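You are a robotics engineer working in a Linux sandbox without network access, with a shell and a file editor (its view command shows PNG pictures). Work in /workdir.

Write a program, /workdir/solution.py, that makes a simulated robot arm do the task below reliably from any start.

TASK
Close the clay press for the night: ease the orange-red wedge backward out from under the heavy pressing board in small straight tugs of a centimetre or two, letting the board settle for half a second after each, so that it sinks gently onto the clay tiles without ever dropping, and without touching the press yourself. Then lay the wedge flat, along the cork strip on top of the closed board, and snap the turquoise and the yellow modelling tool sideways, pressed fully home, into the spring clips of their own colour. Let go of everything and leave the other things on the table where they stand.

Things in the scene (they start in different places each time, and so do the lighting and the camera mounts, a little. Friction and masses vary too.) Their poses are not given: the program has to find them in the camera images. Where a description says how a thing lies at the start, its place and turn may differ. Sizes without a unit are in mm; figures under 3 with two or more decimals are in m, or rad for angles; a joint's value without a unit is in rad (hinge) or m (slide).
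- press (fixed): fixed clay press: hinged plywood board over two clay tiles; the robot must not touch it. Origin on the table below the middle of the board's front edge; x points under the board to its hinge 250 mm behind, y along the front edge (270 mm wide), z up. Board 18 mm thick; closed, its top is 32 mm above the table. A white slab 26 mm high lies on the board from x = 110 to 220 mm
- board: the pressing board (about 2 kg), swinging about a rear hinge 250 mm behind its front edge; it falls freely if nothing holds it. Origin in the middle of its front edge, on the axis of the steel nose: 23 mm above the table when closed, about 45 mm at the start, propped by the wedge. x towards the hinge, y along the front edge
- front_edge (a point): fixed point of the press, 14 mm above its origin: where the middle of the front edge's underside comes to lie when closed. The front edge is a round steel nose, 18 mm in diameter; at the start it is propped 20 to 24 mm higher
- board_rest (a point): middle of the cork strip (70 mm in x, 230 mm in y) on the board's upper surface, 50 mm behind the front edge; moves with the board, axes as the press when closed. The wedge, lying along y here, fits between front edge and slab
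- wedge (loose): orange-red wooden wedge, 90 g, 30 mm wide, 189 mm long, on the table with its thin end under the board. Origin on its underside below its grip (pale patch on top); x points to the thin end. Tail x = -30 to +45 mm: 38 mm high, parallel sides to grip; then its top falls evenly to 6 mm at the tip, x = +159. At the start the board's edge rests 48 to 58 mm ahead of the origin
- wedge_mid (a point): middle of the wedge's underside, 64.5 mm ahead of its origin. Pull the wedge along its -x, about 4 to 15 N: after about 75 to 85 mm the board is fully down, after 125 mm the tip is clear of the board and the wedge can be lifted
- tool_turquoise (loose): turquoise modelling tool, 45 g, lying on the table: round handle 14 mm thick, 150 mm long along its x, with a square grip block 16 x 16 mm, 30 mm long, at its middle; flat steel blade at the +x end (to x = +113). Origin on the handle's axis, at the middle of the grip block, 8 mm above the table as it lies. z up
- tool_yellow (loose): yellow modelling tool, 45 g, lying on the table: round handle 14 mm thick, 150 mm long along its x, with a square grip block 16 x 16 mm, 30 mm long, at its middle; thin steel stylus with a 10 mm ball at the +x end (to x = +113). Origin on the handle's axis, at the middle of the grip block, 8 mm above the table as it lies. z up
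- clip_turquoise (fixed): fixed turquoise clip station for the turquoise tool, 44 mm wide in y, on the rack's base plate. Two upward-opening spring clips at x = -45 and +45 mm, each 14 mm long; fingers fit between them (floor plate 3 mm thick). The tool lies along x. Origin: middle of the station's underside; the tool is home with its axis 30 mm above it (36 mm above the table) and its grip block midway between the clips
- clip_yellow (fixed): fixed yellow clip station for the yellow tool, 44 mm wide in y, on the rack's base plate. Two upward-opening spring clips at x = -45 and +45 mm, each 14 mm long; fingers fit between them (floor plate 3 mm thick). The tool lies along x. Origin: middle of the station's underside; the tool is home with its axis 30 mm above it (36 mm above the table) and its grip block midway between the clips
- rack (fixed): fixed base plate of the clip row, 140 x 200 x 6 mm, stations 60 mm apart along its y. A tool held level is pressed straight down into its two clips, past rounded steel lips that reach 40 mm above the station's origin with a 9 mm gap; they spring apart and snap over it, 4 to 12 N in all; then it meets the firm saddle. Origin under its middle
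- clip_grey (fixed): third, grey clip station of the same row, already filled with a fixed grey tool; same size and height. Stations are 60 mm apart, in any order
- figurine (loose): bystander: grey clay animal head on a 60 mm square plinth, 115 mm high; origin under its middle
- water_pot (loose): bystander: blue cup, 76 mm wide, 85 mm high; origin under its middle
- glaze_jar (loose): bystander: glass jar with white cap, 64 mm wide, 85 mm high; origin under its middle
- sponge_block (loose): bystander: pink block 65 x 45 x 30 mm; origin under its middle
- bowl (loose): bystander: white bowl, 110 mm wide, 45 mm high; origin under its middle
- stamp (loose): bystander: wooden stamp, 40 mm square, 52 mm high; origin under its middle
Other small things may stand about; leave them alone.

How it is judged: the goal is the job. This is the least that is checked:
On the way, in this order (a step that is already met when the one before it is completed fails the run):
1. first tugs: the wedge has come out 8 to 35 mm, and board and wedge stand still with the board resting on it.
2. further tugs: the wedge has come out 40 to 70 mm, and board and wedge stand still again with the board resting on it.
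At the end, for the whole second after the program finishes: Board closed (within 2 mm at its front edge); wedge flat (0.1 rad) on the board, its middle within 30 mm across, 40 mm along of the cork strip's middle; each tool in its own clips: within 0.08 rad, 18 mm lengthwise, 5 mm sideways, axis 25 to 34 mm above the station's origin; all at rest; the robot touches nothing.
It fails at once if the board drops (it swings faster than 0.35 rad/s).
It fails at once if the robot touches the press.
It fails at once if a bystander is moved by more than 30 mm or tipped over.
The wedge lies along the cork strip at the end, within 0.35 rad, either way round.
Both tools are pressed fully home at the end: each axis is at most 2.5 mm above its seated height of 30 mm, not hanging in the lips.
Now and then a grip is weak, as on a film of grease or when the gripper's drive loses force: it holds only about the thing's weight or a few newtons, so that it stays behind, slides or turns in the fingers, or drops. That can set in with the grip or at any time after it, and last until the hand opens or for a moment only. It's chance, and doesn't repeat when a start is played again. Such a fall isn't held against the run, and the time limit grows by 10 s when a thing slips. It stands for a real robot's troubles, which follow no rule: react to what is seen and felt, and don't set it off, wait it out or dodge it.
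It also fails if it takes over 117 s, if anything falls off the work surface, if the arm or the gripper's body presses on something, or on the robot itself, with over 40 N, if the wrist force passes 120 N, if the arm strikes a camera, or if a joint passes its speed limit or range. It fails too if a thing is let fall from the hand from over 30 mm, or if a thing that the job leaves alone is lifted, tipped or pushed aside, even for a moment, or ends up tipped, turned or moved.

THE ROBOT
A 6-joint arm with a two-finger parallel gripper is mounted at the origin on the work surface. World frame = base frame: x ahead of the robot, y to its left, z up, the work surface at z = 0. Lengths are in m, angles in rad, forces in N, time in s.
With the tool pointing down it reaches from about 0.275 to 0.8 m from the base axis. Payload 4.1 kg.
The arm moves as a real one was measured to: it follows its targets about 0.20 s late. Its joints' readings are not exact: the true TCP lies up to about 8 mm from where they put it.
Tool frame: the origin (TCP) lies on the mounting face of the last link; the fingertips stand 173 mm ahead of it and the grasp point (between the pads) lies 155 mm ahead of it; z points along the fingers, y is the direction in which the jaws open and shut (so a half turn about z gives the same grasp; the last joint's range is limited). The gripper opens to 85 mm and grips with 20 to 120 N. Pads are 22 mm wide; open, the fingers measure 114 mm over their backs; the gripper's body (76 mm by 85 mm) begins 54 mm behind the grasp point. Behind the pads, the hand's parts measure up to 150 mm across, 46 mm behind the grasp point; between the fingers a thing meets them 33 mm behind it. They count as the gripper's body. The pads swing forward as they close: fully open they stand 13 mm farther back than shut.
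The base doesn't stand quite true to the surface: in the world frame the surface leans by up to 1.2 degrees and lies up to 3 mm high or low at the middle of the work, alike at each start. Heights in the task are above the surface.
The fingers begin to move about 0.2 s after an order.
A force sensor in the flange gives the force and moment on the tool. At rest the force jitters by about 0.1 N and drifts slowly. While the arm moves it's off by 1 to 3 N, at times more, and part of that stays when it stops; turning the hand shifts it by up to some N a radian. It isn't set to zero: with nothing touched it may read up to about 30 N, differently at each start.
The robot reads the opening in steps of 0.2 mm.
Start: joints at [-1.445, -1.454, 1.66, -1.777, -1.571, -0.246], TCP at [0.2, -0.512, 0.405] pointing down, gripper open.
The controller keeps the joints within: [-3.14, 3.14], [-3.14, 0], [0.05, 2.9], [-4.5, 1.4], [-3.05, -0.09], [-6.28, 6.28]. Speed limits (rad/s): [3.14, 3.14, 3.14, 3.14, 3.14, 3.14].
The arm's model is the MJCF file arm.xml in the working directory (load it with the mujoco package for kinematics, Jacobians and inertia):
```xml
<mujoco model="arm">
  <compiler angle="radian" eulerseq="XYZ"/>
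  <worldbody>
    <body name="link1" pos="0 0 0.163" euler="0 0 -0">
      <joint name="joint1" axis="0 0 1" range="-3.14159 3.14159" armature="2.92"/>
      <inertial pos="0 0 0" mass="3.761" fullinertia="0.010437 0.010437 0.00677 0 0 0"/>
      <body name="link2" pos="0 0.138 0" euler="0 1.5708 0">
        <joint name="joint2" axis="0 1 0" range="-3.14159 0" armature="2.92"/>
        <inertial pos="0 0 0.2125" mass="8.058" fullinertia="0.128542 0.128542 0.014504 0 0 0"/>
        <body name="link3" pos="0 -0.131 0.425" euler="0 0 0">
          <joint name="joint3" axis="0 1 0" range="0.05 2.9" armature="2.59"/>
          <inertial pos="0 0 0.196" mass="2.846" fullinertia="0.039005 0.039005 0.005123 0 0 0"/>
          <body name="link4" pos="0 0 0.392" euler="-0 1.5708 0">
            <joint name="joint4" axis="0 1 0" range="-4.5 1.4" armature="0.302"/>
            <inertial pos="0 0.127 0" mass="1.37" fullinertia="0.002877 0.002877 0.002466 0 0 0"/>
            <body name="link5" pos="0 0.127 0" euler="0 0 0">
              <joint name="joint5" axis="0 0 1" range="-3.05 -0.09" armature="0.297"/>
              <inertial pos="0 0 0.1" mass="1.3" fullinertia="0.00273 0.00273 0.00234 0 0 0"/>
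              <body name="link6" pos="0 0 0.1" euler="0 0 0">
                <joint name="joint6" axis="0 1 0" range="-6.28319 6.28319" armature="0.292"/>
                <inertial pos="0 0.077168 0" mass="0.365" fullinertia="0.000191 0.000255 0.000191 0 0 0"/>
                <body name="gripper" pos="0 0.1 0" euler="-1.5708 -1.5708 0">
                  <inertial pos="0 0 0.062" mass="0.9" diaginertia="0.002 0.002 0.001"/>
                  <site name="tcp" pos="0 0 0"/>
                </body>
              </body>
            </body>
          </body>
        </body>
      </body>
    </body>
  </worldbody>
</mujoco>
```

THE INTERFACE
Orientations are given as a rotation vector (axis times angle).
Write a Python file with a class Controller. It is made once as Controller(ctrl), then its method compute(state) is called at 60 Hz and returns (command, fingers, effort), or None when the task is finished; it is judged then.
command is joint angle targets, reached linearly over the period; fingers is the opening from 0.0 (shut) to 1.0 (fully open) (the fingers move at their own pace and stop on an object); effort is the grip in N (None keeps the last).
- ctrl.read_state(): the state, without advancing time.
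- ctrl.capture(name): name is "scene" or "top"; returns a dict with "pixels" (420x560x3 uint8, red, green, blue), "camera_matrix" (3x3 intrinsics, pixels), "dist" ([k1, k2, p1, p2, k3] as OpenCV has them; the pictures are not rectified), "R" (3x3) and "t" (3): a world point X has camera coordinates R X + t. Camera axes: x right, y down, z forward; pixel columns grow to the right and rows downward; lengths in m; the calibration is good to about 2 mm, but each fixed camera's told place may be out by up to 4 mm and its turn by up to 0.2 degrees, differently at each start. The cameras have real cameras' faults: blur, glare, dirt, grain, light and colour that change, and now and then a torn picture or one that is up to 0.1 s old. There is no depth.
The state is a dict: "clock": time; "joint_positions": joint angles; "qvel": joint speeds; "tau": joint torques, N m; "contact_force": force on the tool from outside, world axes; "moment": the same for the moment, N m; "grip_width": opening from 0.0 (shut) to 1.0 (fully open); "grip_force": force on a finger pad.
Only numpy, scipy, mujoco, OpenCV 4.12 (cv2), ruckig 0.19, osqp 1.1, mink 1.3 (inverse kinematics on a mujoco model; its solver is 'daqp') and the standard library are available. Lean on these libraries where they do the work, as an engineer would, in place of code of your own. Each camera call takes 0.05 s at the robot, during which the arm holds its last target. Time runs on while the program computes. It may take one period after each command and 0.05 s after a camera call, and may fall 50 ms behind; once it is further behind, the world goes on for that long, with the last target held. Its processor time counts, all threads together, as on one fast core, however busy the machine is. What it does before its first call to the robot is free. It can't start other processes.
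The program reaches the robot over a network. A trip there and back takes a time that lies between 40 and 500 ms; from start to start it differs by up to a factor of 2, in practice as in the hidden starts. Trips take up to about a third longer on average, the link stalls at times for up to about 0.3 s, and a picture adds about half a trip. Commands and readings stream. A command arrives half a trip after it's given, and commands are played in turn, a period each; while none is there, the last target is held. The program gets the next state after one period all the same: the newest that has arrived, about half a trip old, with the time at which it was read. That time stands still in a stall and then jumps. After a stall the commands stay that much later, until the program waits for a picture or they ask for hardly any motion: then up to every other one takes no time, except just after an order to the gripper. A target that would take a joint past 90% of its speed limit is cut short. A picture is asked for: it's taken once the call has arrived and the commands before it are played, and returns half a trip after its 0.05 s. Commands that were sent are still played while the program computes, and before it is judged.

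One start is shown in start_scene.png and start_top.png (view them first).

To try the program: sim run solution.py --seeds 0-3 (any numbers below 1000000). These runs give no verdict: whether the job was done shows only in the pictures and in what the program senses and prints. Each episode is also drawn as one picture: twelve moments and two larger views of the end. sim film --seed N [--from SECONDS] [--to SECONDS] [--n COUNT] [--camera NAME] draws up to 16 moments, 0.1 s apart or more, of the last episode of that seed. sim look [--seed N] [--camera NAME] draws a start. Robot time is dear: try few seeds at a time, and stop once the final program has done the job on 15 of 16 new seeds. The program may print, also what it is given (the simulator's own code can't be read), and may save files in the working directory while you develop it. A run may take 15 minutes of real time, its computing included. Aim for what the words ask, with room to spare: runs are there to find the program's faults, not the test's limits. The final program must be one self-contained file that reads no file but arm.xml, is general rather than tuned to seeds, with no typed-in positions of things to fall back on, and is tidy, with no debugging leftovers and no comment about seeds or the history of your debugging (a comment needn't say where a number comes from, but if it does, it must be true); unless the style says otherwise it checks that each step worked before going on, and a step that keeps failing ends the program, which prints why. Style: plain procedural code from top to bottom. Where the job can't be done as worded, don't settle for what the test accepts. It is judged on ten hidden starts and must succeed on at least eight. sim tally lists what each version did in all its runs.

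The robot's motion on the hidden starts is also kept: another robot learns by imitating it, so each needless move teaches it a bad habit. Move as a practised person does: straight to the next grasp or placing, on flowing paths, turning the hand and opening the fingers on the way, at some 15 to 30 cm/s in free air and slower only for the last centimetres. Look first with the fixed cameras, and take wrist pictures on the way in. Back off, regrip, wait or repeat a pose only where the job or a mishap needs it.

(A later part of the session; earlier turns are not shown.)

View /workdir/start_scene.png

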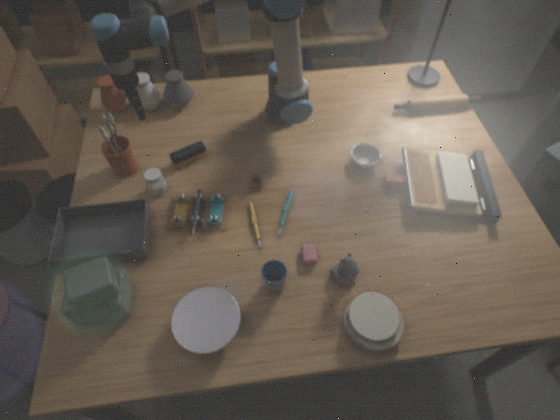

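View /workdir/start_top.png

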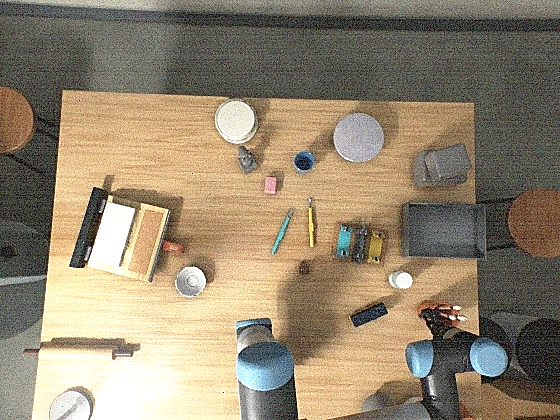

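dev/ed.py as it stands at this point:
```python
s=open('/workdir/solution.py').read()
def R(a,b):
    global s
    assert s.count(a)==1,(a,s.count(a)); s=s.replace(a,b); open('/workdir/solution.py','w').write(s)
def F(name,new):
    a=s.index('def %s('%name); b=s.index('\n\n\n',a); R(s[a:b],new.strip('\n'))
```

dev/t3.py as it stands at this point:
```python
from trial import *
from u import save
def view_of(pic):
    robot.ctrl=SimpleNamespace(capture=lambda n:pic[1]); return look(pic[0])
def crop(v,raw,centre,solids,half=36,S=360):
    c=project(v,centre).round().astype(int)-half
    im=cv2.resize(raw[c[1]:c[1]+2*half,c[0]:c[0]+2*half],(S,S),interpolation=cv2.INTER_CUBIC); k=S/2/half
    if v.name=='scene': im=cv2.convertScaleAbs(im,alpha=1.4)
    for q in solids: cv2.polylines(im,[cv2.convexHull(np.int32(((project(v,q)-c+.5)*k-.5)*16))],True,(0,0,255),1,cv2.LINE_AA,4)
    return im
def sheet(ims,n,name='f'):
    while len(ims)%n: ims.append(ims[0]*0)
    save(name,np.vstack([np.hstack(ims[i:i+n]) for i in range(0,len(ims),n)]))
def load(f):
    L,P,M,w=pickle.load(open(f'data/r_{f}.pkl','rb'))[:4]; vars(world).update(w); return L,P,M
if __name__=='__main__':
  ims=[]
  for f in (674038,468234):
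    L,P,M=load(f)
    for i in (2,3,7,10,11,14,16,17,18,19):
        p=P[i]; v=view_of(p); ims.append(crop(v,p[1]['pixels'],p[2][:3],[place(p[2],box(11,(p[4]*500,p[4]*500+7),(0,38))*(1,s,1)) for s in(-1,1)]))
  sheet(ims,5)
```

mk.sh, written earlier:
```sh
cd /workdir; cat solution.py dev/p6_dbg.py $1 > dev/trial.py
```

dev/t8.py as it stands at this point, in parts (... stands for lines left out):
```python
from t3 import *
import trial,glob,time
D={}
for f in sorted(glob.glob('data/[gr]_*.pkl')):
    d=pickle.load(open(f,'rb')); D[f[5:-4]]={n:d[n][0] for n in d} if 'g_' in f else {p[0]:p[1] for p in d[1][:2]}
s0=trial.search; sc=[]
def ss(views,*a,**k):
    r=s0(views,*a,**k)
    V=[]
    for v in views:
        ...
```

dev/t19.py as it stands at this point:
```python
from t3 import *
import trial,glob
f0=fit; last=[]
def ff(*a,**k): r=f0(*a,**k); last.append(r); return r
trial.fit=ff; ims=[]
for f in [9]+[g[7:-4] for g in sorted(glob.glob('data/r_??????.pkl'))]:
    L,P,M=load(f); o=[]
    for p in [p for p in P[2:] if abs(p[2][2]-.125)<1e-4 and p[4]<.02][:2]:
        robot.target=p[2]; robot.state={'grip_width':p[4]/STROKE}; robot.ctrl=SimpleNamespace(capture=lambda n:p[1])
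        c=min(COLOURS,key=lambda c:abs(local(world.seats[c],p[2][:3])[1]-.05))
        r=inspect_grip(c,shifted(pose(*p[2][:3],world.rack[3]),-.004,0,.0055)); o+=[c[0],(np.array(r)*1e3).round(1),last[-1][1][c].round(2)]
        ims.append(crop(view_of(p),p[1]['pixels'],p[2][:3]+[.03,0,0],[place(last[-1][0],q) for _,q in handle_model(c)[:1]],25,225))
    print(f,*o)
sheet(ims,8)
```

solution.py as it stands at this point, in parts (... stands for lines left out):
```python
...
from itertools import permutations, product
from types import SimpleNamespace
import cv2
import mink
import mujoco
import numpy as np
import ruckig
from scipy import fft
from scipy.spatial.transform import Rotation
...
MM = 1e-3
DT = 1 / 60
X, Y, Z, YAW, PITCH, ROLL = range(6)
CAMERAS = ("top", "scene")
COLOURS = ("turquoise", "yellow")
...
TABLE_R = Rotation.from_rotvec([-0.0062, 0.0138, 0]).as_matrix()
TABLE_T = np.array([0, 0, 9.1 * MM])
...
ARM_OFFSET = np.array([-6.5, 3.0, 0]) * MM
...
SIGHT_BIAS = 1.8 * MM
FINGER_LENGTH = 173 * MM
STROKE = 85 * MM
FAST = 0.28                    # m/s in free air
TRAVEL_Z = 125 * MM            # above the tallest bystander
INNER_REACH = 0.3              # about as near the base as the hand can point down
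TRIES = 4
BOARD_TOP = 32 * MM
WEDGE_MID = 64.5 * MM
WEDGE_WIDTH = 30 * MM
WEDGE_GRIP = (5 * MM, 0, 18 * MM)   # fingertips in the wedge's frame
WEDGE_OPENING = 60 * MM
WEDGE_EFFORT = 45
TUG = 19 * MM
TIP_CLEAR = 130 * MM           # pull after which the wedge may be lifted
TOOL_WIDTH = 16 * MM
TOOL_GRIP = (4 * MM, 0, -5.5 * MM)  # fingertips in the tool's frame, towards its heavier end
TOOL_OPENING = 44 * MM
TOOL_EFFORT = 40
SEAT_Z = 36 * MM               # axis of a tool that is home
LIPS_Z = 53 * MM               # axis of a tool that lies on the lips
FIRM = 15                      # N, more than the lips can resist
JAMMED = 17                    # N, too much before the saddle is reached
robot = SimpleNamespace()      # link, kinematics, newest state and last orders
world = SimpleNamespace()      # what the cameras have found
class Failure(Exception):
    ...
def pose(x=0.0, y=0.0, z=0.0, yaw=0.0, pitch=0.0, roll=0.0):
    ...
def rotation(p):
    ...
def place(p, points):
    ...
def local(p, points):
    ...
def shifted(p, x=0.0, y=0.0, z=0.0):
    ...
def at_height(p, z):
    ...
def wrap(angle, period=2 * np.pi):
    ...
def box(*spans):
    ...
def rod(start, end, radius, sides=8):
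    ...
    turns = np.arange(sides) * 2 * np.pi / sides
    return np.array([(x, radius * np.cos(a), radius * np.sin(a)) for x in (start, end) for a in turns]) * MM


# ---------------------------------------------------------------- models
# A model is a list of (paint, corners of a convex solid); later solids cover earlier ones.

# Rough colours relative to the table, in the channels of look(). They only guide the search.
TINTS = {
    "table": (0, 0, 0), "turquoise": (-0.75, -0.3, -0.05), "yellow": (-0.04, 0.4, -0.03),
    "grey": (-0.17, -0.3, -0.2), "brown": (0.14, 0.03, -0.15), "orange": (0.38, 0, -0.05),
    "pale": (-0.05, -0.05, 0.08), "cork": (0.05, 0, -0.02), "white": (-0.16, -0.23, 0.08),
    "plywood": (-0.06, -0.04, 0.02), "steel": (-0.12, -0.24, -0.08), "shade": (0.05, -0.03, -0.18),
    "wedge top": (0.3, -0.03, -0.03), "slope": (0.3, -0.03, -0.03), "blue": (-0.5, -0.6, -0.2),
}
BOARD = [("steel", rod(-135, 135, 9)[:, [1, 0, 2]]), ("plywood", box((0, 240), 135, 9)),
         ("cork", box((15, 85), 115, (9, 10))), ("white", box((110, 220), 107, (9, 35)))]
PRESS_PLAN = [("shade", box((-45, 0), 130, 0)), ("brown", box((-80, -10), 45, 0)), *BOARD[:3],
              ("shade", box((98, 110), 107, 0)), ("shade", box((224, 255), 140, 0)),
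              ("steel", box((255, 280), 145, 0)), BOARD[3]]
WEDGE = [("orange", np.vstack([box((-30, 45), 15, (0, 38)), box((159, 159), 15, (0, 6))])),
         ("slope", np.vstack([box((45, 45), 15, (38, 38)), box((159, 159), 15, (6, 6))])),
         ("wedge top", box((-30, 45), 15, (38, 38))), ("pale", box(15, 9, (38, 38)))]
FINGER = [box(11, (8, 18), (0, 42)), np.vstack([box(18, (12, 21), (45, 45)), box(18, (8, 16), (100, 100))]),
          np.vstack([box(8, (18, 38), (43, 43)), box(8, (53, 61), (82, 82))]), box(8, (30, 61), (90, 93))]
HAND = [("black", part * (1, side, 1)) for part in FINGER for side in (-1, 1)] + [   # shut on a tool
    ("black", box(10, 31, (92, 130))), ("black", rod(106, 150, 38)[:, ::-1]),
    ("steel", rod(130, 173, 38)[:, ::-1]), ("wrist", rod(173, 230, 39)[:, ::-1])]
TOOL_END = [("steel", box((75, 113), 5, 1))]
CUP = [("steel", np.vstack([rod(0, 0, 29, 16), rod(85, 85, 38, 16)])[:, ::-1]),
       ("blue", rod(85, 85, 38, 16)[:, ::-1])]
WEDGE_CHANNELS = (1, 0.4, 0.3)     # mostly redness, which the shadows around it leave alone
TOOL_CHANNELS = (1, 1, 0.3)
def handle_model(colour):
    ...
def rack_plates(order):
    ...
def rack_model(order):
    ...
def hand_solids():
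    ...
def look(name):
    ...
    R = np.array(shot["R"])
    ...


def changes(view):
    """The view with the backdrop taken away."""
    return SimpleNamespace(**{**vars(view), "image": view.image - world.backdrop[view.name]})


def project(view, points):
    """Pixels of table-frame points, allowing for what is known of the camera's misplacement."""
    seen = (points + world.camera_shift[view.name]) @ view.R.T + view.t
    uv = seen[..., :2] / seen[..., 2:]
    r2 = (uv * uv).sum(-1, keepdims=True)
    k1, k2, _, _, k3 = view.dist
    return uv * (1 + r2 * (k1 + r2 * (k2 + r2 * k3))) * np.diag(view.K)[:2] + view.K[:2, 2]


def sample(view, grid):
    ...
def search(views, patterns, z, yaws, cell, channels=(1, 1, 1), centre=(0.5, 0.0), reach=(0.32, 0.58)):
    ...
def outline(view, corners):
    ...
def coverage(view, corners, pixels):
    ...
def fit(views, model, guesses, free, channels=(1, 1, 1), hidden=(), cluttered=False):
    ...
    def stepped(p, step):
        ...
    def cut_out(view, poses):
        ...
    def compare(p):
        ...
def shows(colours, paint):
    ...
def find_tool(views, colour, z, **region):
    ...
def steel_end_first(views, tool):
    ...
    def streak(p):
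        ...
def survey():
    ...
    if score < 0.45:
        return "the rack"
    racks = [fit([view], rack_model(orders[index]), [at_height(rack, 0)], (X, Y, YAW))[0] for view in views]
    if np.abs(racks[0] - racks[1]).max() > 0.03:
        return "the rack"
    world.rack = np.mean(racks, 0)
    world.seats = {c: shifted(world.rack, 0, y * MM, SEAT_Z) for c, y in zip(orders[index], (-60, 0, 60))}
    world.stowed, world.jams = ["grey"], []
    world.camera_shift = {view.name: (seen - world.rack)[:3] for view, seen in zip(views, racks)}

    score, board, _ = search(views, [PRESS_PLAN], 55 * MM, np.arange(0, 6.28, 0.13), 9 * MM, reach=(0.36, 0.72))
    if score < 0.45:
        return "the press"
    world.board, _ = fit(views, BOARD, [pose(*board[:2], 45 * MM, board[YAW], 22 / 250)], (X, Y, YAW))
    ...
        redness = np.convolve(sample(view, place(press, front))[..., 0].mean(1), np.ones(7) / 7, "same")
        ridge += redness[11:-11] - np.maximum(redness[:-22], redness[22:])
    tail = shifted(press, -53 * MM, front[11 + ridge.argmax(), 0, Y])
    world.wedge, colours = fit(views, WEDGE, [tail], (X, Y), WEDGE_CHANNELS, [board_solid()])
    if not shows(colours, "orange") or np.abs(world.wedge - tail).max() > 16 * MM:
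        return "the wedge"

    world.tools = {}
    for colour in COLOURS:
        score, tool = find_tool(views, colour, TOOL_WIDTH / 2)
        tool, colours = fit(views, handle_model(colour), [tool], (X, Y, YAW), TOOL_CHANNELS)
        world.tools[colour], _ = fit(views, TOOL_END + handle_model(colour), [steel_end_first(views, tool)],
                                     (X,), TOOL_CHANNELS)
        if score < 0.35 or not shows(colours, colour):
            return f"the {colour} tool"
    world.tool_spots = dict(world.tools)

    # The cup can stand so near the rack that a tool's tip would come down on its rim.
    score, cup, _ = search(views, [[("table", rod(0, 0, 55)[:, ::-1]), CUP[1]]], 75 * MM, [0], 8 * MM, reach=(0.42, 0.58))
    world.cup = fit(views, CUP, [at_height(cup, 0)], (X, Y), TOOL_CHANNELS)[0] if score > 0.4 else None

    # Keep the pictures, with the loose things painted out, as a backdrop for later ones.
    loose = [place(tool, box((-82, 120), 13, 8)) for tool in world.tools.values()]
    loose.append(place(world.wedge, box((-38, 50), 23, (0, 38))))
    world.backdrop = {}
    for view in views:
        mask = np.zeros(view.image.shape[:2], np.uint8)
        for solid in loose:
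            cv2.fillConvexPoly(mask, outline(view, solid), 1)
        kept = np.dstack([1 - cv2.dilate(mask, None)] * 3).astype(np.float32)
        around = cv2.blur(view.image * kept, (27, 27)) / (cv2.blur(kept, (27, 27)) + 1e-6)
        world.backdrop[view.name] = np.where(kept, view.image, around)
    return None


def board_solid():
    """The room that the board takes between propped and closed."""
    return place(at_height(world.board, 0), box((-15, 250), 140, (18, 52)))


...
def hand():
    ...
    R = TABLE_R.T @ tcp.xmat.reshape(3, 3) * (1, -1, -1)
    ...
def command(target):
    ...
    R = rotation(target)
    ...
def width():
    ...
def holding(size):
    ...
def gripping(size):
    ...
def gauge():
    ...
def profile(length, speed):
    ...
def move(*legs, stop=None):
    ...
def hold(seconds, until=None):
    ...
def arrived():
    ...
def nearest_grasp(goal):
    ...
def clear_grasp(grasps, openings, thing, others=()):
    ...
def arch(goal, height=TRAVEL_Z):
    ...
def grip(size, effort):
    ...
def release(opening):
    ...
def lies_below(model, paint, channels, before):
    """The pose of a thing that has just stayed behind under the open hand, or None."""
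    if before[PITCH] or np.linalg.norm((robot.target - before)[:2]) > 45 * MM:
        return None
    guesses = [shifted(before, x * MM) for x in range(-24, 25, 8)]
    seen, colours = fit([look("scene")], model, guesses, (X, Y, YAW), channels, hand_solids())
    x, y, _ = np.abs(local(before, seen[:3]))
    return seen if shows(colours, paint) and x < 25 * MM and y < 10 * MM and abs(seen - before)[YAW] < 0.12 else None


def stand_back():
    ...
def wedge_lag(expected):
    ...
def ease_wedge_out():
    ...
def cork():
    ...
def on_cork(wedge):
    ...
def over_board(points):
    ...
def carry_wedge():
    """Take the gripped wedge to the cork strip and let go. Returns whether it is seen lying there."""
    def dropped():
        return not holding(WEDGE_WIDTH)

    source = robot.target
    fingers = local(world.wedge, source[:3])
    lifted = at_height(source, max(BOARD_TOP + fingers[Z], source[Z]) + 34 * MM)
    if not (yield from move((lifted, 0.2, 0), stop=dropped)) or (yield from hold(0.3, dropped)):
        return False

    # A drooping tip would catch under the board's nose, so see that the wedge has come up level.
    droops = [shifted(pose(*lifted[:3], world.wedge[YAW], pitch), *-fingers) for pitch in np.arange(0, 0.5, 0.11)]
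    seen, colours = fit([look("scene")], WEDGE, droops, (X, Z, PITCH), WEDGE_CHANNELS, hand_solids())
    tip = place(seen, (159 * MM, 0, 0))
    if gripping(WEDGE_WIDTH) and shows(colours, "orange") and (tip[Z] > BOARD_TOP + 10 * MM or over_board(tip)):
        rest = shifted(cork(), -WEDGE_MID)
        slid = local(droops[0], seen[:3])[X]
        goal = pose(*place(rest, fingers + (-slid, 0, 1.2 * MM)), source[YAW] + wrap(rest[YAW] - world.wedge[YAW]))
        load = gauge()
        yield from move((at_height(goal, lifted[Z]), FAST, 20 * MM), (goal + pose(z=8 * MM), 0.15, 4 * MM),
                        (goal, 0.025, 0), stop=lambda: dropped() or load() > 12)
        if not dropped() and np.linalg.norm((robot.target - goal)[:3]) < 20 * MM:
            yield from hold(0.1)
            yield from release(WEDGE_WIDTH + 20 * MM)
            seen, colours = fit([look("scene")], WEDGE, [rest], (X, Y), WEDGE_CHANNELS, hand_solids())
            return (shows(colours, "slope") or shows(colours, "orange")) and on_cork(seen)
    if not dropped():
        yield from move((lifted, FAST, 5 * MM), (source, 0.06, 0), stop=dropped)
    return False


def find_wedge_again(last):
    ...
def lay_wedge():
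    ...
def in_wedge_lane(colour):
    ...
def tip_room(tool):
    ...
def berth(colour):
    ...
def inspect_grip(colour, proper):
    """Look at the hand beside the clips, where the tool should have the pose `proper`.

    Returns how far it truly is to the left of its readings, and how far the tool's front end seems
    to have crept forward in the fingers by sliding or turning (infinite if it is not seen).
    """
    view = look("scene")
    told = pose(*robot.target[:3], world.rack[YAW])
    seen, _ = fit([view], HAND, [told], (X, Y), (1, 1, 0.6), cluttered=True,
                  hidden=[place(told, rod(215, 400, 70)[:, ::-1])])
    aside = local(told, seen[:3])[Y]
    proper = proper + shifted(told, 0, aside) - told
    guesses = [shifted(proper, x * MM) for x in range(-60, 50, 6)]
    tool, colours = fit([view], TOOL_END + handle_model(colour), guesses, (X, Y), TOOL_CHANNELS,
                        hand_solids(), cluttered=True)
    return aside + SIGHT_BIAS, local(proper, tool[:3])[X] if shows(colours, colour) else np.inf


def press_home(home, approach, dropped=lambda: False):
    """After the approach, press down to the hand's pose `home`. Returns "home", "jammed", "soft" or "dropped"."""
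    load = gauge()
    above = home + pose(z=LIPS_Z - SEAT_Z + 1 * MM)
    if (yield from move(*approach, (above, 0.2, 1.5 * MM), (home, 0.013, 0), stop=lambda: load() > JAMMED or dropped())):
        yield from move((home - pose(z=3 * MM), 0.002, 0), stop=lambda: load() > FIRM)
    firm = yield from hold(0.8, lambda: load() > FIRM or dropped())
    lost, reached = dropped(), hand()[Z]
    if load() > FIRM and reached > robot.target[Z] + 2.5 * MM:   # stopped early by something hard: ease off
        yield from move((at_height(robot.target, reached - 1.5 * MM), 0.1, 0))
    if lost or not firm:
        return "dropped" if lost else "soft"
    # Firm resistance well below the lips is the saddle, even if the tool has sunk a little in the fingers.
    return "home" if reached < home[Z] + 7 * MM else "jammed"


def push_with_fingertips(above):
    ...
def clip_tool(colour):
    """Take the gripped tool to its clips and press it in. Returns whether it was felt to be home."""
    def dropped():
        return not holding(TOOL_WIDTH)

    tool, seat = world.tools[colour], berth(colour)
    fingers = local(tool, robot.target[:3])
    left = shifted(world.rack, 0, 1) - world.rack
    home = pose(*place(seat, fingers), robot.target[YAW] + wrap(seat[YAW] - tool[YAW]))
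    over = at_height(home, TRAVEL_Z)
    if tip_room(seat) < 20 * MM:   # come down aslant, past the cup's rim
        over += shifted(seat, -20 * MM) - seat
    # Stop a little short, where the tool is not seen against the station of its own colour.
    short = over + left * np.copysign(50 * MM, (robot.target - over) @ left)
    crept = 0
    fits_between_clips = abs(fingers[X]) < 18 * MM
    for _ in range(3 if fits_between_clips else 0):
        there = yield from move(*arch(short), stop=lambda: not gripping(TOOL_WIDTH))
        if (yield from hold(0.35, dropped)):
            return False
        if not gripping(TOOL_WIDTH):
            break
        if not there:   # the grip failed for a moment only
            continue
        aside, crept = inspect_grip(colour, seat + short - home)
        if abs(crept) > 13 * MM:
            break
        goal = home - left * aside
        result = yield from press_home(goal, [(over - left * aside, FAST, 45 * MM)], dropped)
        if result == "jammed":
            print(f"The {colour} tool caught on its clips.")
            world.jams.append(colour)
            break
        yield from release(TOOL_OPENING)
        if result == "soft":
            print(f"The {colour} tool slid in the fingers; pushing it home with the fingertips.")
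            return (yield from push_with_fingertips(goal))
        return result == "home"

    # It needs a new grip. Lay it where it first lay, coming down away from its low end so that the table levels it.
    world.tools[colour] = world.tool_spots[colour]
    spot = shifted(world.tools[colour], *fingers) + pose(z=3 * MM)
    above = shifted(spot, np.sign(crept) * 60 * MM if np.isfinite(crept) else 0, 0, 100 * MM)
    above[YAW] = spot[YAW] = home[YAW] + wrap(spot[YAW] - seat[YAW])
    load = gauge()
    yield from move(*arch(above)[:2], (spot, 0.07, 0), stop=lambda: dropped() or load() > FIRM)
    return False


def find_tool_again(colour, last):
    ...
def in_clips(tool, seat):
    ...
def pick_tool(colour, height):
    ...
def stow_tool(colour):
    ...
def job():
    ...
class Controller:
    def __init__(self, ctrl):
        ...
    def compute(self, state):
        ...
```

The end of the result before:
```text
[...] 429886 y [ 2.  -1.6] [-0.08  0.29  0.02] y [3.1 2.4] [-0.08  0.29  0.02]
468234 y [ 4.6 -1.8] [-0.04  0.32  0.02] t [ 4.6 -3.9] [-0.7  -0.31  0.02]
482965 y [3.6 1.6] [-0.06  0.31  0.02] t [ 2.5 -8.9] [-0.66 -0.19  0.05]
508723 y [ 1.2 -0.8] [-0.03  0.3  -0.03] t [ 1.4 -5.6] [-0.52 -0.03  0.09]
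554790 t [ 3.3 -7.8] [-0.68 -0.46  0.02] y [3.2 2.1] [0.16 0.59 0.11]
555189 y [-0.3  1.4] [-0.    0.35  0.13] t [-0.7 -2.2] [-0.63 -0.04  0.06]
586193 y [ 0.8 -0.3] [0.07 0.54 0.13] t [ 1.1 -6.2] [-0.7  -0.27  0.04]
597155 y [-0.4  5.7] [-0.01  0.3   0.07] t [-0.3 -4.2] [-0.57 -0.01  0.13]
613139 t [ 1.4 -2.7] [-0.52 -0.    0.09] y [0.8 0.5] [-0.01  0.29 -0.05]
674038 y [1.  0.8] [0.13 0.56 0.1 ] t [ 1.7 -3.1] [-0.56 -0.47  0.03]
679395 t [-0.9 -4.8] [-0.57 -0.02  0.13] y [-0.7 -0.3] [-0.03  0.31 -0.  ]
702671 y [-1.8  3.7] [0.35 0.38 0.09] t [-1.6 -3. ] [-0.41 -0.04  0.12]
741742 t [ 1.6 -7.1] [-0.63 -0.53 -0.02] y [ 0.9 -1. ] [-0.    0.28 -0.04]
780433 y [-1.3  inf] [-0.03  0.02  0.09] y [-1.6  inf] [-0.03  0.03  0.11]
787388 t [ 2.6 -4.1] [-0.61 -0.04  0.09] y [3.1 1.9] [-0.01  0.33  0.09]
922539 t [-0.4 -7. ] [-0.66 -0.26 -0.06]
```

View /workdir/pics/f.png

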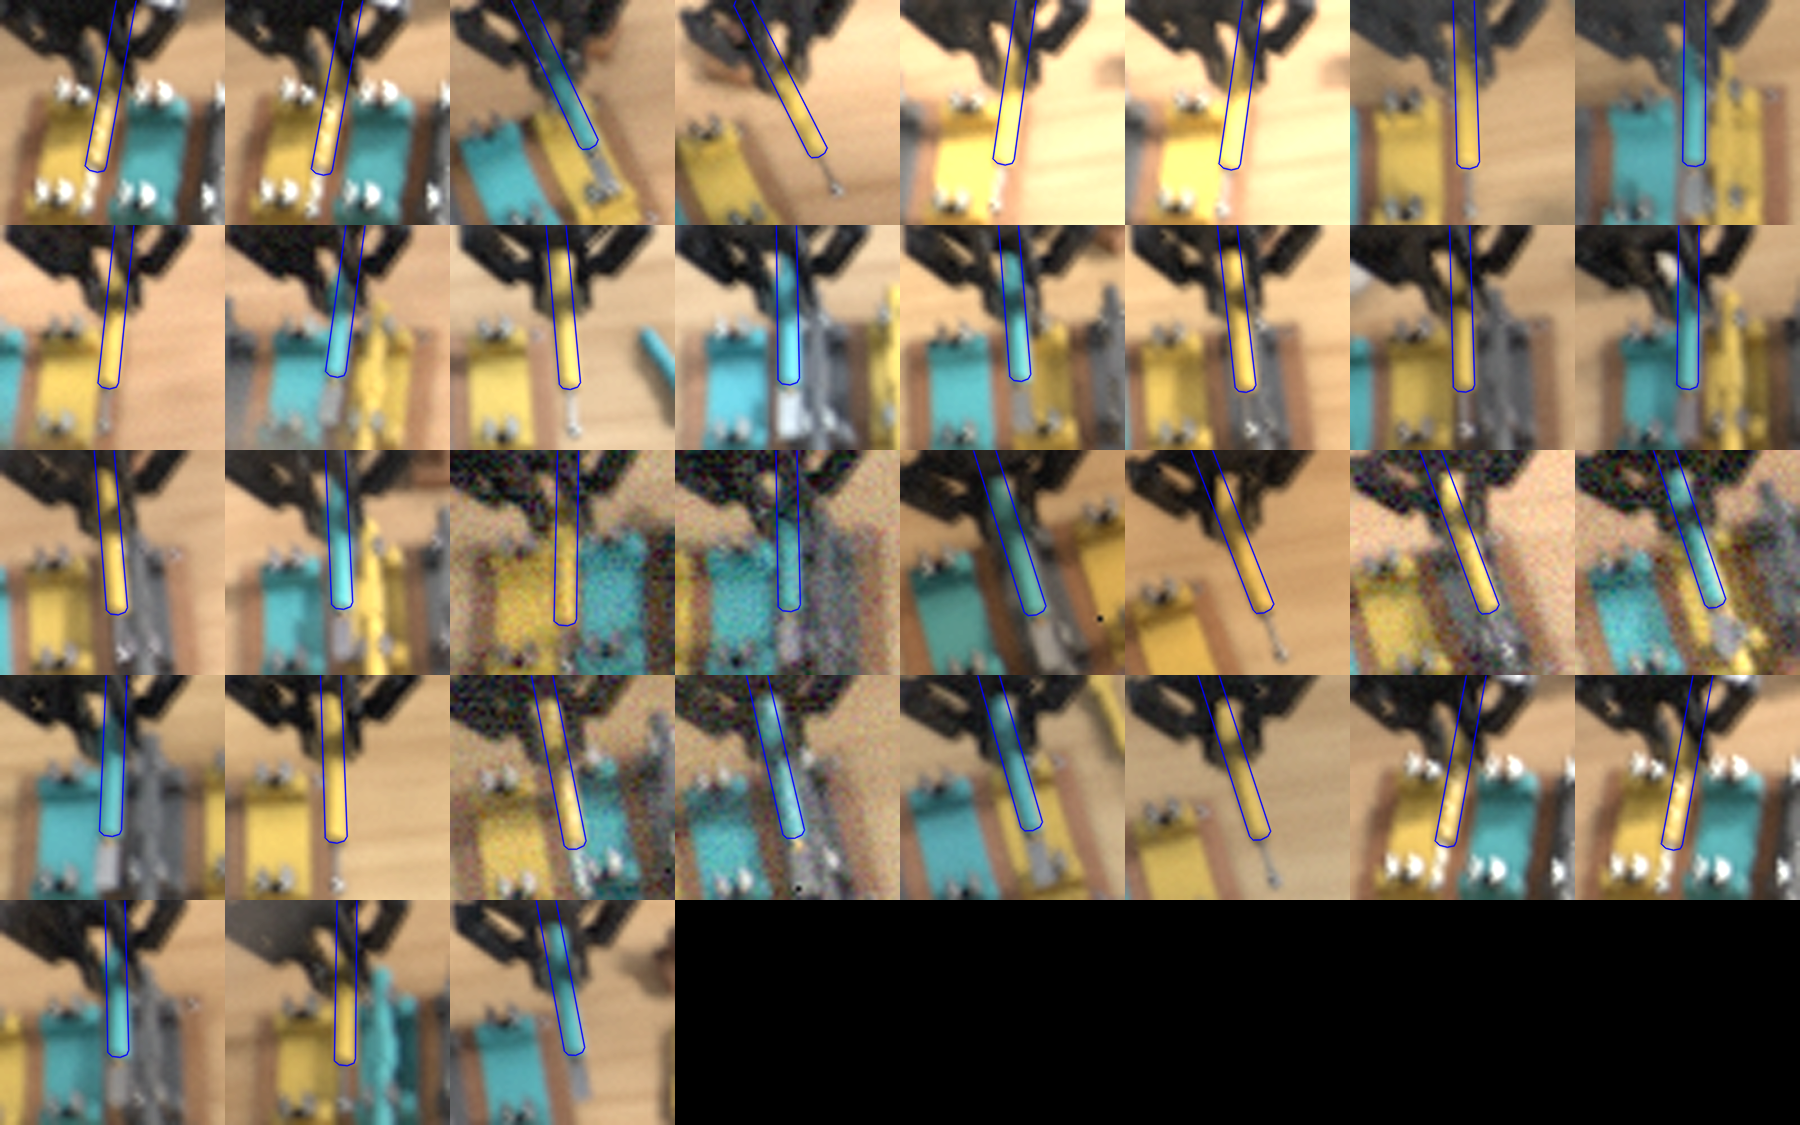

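```bash
cd /workdir/dev; python - <<'E'
from ed import R,F
import ed
R(" by sliding or turning (infinite if it is not seen)."," by sliding or turning.")
R("""    tool, colours = fit([view], TOOL_END + handle_model(colour), guesses, (X, Y), TOOL_CHANNELS,
                        hand_solids(), cluttered=True)""","""    tool, _ = fit([view], TOOL_END + handle_model(colour), guesses, (X, Y), TOOL_CHANNELS,
                  hand_solids(), cluttered=True)""")
R("[X] if shows(colours, colour) else np.inf","[X]")
R(" if np.isfinite(crept) else 0","")
R("""        if abs(crept) > 13 * MM:
            break
""","""        # The same reading after a fresh grip is a trick of the light, not a slip.
        if abs(crept) > 13 * MM and abs(crept - world.creep.get(colour, 0)) > 3 * MM:
            world.creep[colour] = crept
            break
""")
R('world.stowed, world.jams = ["grey"], []','world.stowed, world.jams, world.creep = ["grey"], [], {}')
a=ed.s.index("    world.backdrop = {}\n"); b=ed.s.index("    return None\n",a)
R(ed.s[a:b],"    world.backdrop = {view.name: painted_out(view, loose).image for view in views}\n")
R("def project(",'''def painted_out(view, solids):
    """The view with these solids painted over in the colour of their surroundings."""
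    mask = np.zeros(view.image.shape[:2], np.uint8)
    for solid in solids:
        cv2.fillConvexPoly(mask, outline(view, solid), 1)
    kept = np.dstack([1 - cv2.dilate(mask, None)] * 3).astype(np.float32)
    total, share = (cv2.blur(a, (27, 27)) + 0.01 * cv2.blur(a, (121, 121)) for a in (view.image * kept, kept))
    return SimpleNamespace(**{**vars(view), "image": np.where(kept, view.image, total / (share + 1e-9))})


def project(''')
R("""    world.tools = {}
""","""    world.tools = {}
    fixtures = [place(world.rack, box(72, 102, (0, 30))), place(press, box((-10, 290), 145, (0, 55)))]
    bare = [painted_out(view, fixtures) for view in views]
""")
R("""find_tool(views, colour, TOOL_WIDTH / 2)
        tool, colours = fit""","""find_tool(bare, colour, TOOL_WIDTH / 2)
        if score < 0.33:
            return f"the {colour} tool"
        tool, _ = fit""")
R("""        if score < 0.35 or not shows(colours, colour):
            return f"the {colour} tool"
""","")
R("""    if gripping(WEDGE_WIDTH) and shows(colours, "orange") and""","""    if gripping(WEDGE_WIDTH) and shows(colours, "orange", "slope") and""")
R('(shows(colours, "slope") or shows(colours, "orange"))','shows(colours, "orange", "slope")')
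F("shows",'''
def shows(colours, *paints):
    """Whether any of these fitted paints stands out from its background in about its proper colour."""
    tints = {paint: np.array(TINTS[paint][:2]) for paint in paints}
    return any(colours[paint][:2] @ tint > 0.3 * tint @ tint for paint, tint in tints.items())
''')
R(" They only guide the search.","")
R("""    if (yield from move(*approach, (above, 0.2, 1.5 * MM), (home, 0.013, 0), stop=lambda: load() > JAMMED or dropped())):""","""    legs = [*approach, (above, 0.2, 1.5 * MM), (home, 0.013, 0)]
    if (yield from move(*legs, stop=lambda: load() > JAMMED or dropped())):""")
E
cd ..; sh dev/mk.sh; sed -i "s/glob.glob('data\/\[gr\]_\*.pkl')/glob.glob('data\/g_*.pkl')+['data\/r_%d.pkl'%k for k in (468234,555189,586193,597155,674038,787388)]/" dev/t8.py;  OMP_NUM_THREADS=1 python dev/t8.py | cut -c1-66; python -m pyflakes solution.py; awk 'length>120' solution.py; sim run solution.py --seeds 107; sim run solution.py --seeds 200-203
```

```text
g_385187 None 0.77/0.40 0.81/0.45 0.71/0.28 0.57/0.37 0.74/0.45 [0
g_410028 None 0.84/0.45 0.66/0.48 0.79/0.31 0.60/0.33 0.77/0.40 [0
g_429886 None 0.80/0.45 0.70/0.50 0.71/0.28 0.64/0.39 0.73/0.38 [0
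g_482965 None 0.75/0.40 0.70/0.43 0.68/0.27 0.60/0.37 0.78/0.40 [0
g_500836 None 0.77/0.41 0.72/0.47 0.74/0.23 0.58/0.36 0.75/0.39 [0
g_508723 None 0.82/0.42 0.73/0.46 0.71/0.28 0.61/0.36 0.77/0.39 [0
g_554790 None 0.75/0.38 0.66/0.45 0.66/0.23 0.55/0.36 0.55/0.44 [0
g_613139 None 0.76/0.41 0.74/0.51 0.75/0.27 0.66/0.35 0.78/0.39 [0
g_624152 None 0.76/0.42 0.73/0.48 0.73/0.34 0.58/0.33 0.76/0.39 [0
g_661882 None 0.79/0.44 0.77/0.49 0.75/0.29 0.55/0.36 0.78/0.41 [0
g_679395 None 0.80/0.40 0.75/0.50 0.77/0.25 0.54/0.34 0.77/0.41 [0
g_685691 None 0.79/0.39 0.71/0.51 0.77/0.34 0.58/0.41 0.74/0.41 [0
g_702671 None 0.80/0.40 0.66/0.49 0.74/0.22 0.55/0.31 0.73/0.40 [0
g_741742 None 0.76/0.43 0.75/0.50 0.74/0.27 0.59/0.35 0.75/0.39 [0
g_780433 None 0.78/0.44 0.65/0.45 0.72/0.30 0.60/0.32 0.76/0.38 [0
g_922539 None 0.79/0.36 0.68/0.52 0.63/0.29 0.59/0.32 0.75/0.41 [0
r_468234 None 0.82/0.45 0.69/0.55 0.79/0.28 0.63/0.34 0.59/0.40 [0
r_555189 None 0.82/0.43 0.76/0.49 0.70/0.29 0.58/0.37 0.72/0.44 [0
r_586193 None 0.78/0.41 0.72/0.50 0.74/0.22 0.60/0.34 0.74/0.44 [0
r_597155 None 0.83/0.45 0.68/0.50 0.70/0.26 0.58/0.34 0.75/0.41 [0
r_674038 None 0.79/0.42 0.75/0.51 0.63/0.27 0.56/0.32 0.76/0.43 [0
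r_787388 None 0.82/0.44 0.75/0.43 0.72/0.28 0.61/0.37 0.72/0.42 [0
    score, cup, _ = search(views, [[("table", rod(0, 0, 55)[:, ::-1]), CUP[1]]], 75 * MM, [0], 8 * MM, reach=(0.42, 0.58))
    if gripping(WEDGE_WIDTH) and shows(colours, "orange", "slope") and (tip[Z] > BOARD_TOP + 10 * MM or over_board(tip)):
seed 107: ran (44.61 s, 0.88 s of it while the program computed)
  peaks (forces smoothed over 0.04 s; joint_speed as a share of its limit): {'wrist_N': 30.2, 'joint_speed': 0.61}
  printed:
    The yellow tool lies in the wedge's way; putting it away first.
    Done.
seed 107 drawn, picture: /workdir/pics/film_52_107.png
1 run
seed 200: ran (46.71 s, 0.41 s of it while the program computed)
  peaks (forces smoothed over 0.04 s; joint_speed as a share of its limit): {'wrist_N': 28.93, 'joint_speed': 0.61}
  printed:
    Done.
seed 201: ran (44.33 s, 0.47 s of it while the program computed)
  peaks (forces smoothed over 0.04 s; joint_speed as a share of its limit): {'wrist_N': 26.34, 'joint_speed': 0.63}
  printed:
    Done.
seed 202: ran (48.0 s, 0.47 s of it while the program computed)
  peaks (forces smoothed over 0.04 s; joint_speed as a share of its limit): {'wrist_N': 30.18, 'joint_speed': 0.65}
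  printed:
    The yellow tool lies in the wedge's way; putting it away first.
    Done.
seed 203: ran (67.63 s, 0.41 s of it while the program computed)
  peaks (forces smoothed over 0.04 s; joint_speed as a share of its limit): {'wrist_N': 99.52, 'joint_speed': 0.6}
  printed:
    The turquoise tool needs a new grip; looking for it.
    The turquoise tool needs a new grip; looking for it.
    The turquoise tool needs a new grip; looking for it.
    Done.
seed 200 drawn, picture: /workdir/pics/film_56_200.png
seed 201 drawn, picture: /workdir/pics/film_56_201.png
seed 202 drawn, picture: /workdir/pics/film_56_202.png
seed 203 drawn, picture: /workdir/pics/film_56_203.png
4 run
```

```bash
cd /workdir; sim tally | tail -3; sim film --seed 203 --from 26 --to 56 --n 16; cp $(ls -t pics/part*.png | head -1) pics/g.png; sim run dev/trial.py --seeds 203
```

View /workdir/pics/g.png

View /workdir/pics/film_56_203.png

```text
version 13, dev/trial.py: 6 runs, on seeds 5,101-102,104-106; peak wrist force 104 N, highest fall 2 mm, largest shift of a thing to be left alone 3 mm
version 14, dev/trial.py: 4 runs, on seeds 102,104,107-108; peak wrist force 38 N, highest fall 1 mm, largest shift of a thing to be left alone 0 mm
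version 15, solution.py as it stands: 5 runs, on seeds 107,200-203; peak wrist force 100 N, highest fall 1 mm, largest shift of a thing to be left alone 0 mm
picture: /workdir/pics/part_2_203.png
seed 203: ran (67.33 s, 0.65 s of it while the program computed)
  peaks (forces smoothed over 0.04 s; joint_speed as a share of its limit): {'wrist_N': 29.12, 'joint_speed': 0.61}
  printed:
    16.68 ease_wedge_out [[-1, 5, 6, 7, 5, 4, 2], [-13, -2, -1, -1, -1, -1, -2]]
    18.48   fit carry_wedge [ 2.   0.  -3.6] [ 0.    -0.026] [0.48 0.2 ]
    21.64   fit carry_wedge [2.  1.1 0. ] [0. 0.] [0.47 0.44]
    21.64 carry_wedge True
    28.40   fit inspect_grip [2.4 0.  0. ] [0. 0.] [ 0.54 -0.19]
    28.40 inspect_grip [1.8 2.9]
    32.23 press_home home lips 6.3 side 1.1 end F [-8.5  7.8 20.7] M [ 2.15  2.4  -0.09] dz 0.1
    38.43   fit inspect_grip [4.3 0.1 0. ] [0. 0.] [ 0.55 -0.31]
    38.43 inspect_grip [  1.9 -40.2]
    The turquoise tool needs a new grip; looking for it.
    43.33 lies_below [ 0.4083 -0.0807  0.008  -0.3303  0.      0.    ]
    The turquoise tool needs a new grip; looking for it.
    46.98 lies_below [ 0.4099 -0.0803  0.008  -0.3253  0.      0.    ]
    51.08   fit inspect_grip [4.3 0.  0. ] [0. 0.] [ 0.55 -0.31]
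    51.08 inspect_grip [  1.8 -33.6]
    The turquoise tool needs a new grip; looking for it.
    56.01 lies_below [ 0.4158 -0.0833  0.008  -0.3344  0.      0.    ]
    59.99   fit inspect_grip [3.9 1.  0. ] [0. 0.] [ 0.55 -0.31]
    59.99 inspect_grip [  2.8 -34.3]
    63.74 press_home home lips 6.1 side 2.2 end F [-7.   9.9 19.3] M [ 2.76  2.14 -0.11] dz 0.2
    Done.
    log data/r_486409.pkl
seed 203 drawn, picture: /workdir/pics/film_57_203.png
1 run
```

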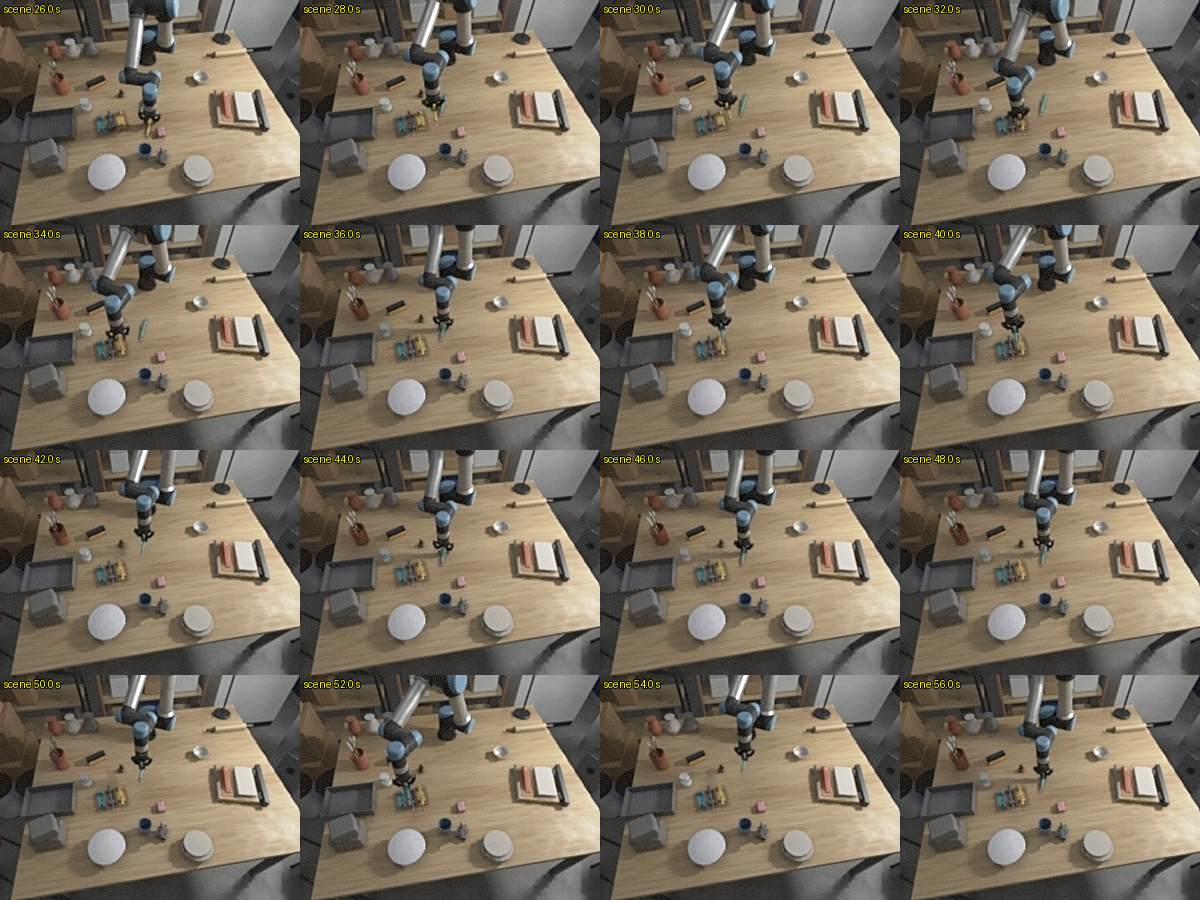

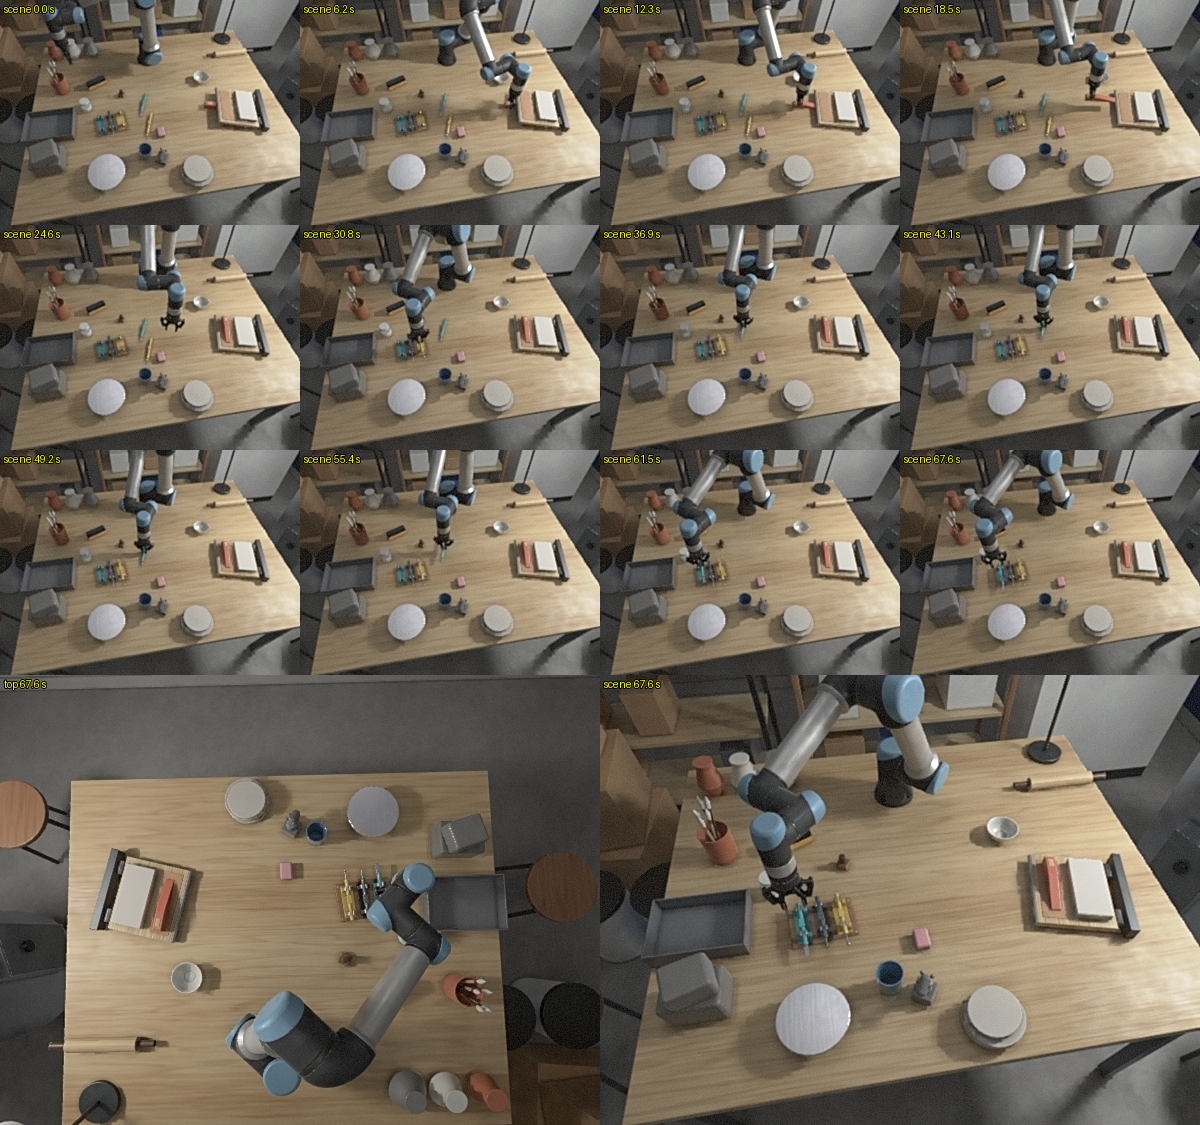

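```bash
cd /workdir; cp data/r_486409.pkl data/r_10.pkl; python - <<'E'
import sys; sys.path.insert(0,'dev')
from t3 import *
L,P,M=load(10); ims=[]
for p in P[2:6]+[p for p in P if abs(p[2][2]-.125)<1e-4]:
    robot.target=p[2]; robot.state={'grip_width':p[4]/STROKE}
    ims.append(crop(view_of(p),(p[1]['pixels']*.75).astype(np.uint8),p[2][:3],hand_solids(),30,450))
sheet(ims,4)
E
```

View /workdir/pics/f.png

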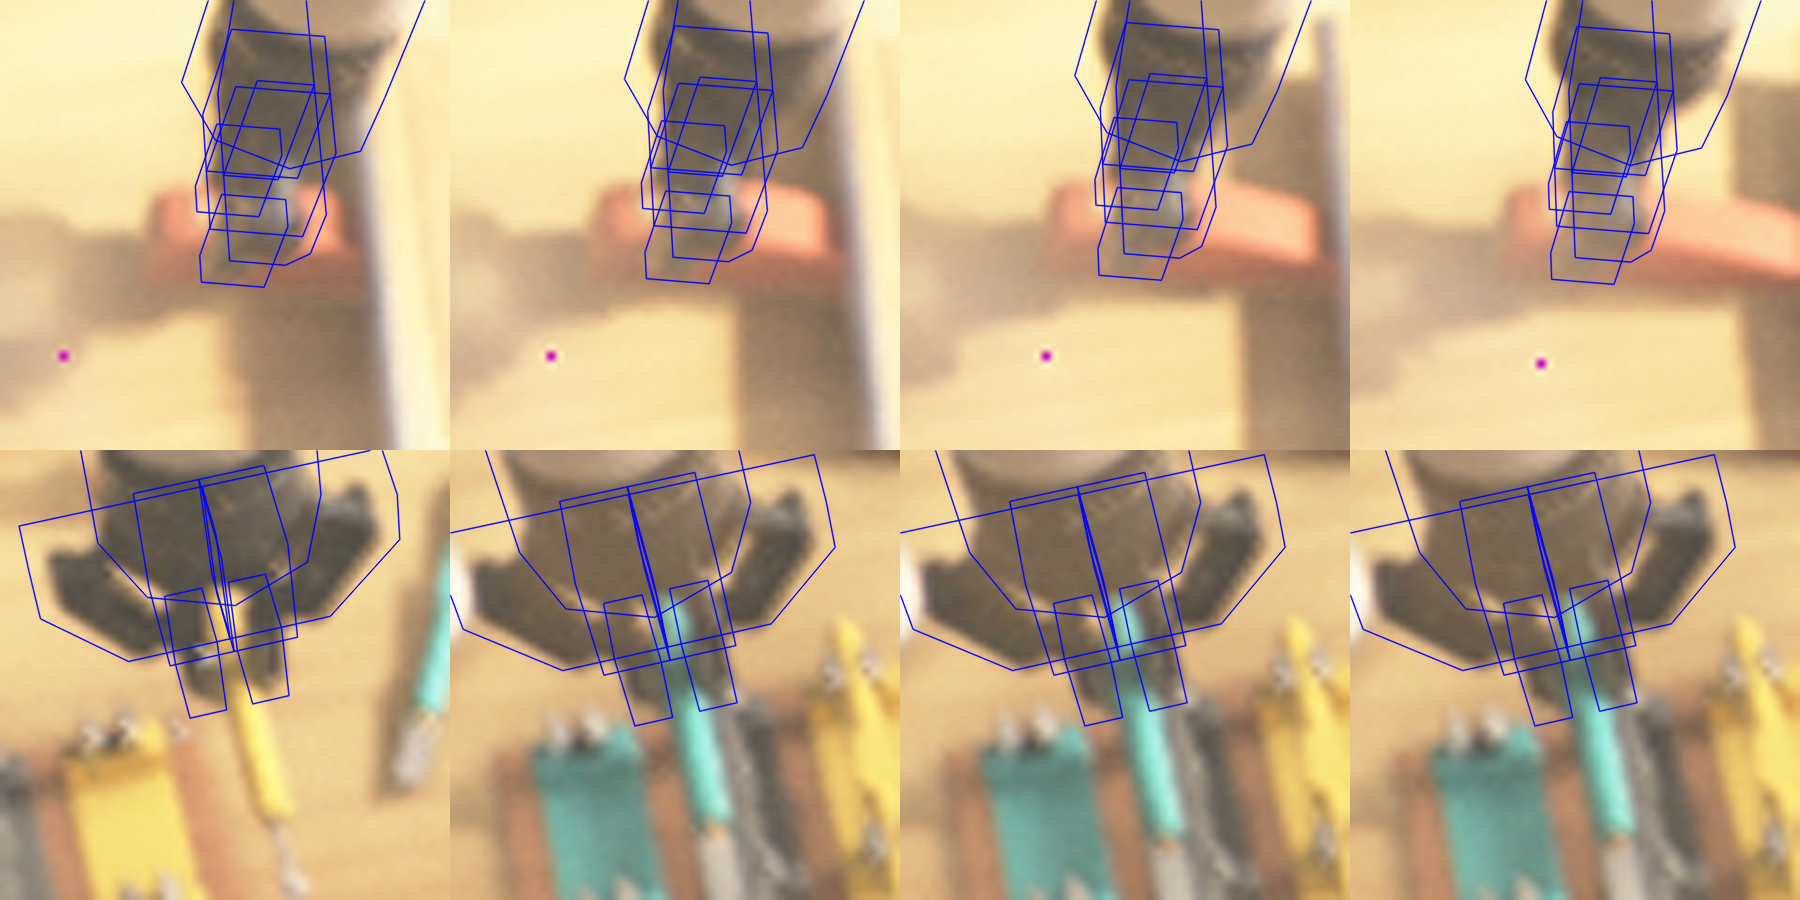

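```bash
cd /workdir/dev; python - <<'E'
from ed import R,F
R("""    tool, _ = fit([view], TOOL_END + handle_model(colour), guesses, (X, Y), TOOL_CHANNELS,
                  hand_solids(), cluttered=True)""","""    tool, _ = fit([view], handle_model(colour), guesses, (X, Y), TOOL_CHANNELS, hand_solids(), cluttered=True)""")
E
cd ..; sh dev/mk.sh; sed -i 's/,last\[-1\]\[1\]\[c\].round(2)\]/,(local(shifted(pose(*p[2][:3],world.rack[3]),-.004,0,.0055),f0([view_of(p)],TOOL_END+handle_model(c),[last[-1][0]],(X,Y),TOOL_CHANNELS,hand_solids(),cluttered=True)[0][:3])[0]*1e3).round(1)]/' dev/t19.py; python dev/t19.py
```

```text
9 y [-1.3 43.5] 5.6 y [-1.6 45.6] 7.9
410028 t [-0.5 34.8] 34.9 y [-0.2 -0.6] 1.5
429886 y [ 2.  -3.5] -1.6 y [ 3.1 -0.7] 2.4
468234 y [ 4.6 -3.5] -1.8 t [ 4.6 31. ] 29.5
482965 y [ 3.6 -1.4] 1.6 t [ 2.5 27. ] -8.3
486409 y [ 1.8 -1.1] 2.9 t [ 1.9 -4.8] -4.7
508723 y [ 1.2 -3. ] -0.7 t [ 1.4 -4.6] -5.6
554790 t [ 3.3 28.1] 31.6 y [3.2 2.2] 2.1
555189 y [-0.3 -1.6] 1.3 t [-0.7 20.9] -2.3
586193 y [ 0.8 -0.4] -0.3 t [ 1.1 -5.3] -6.3
597155 y [-0.4  4. ] 5.7 t [-0.3 -2.9] -4.2
613139 t [ 1.4 -2.8] -2.7 y [ 0.8 -1.1] 0.5
674038 y [1.  0.6] 0.8 t [ 1.7 -3.1] -3.1
679395 t [-0.9 -4.6] -4.8 y [-0.7 -2.2] -0.3
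702671 y [-1.8  5.3] 3.7 t [-1.6 -3.3] -3.3
741742 t [ 1.6 -4.4] -7.1 y [ 0.9 -3.4] -1.0
780433 y [-1.3 43.5] 5.6 y [-1.6 45.6] 7.9
787388 t [ 2.6 -2.7] -4.1 y [ 3.1 -2. ] 1.9
922539 t [-0.4 -5.4] -7.0
```

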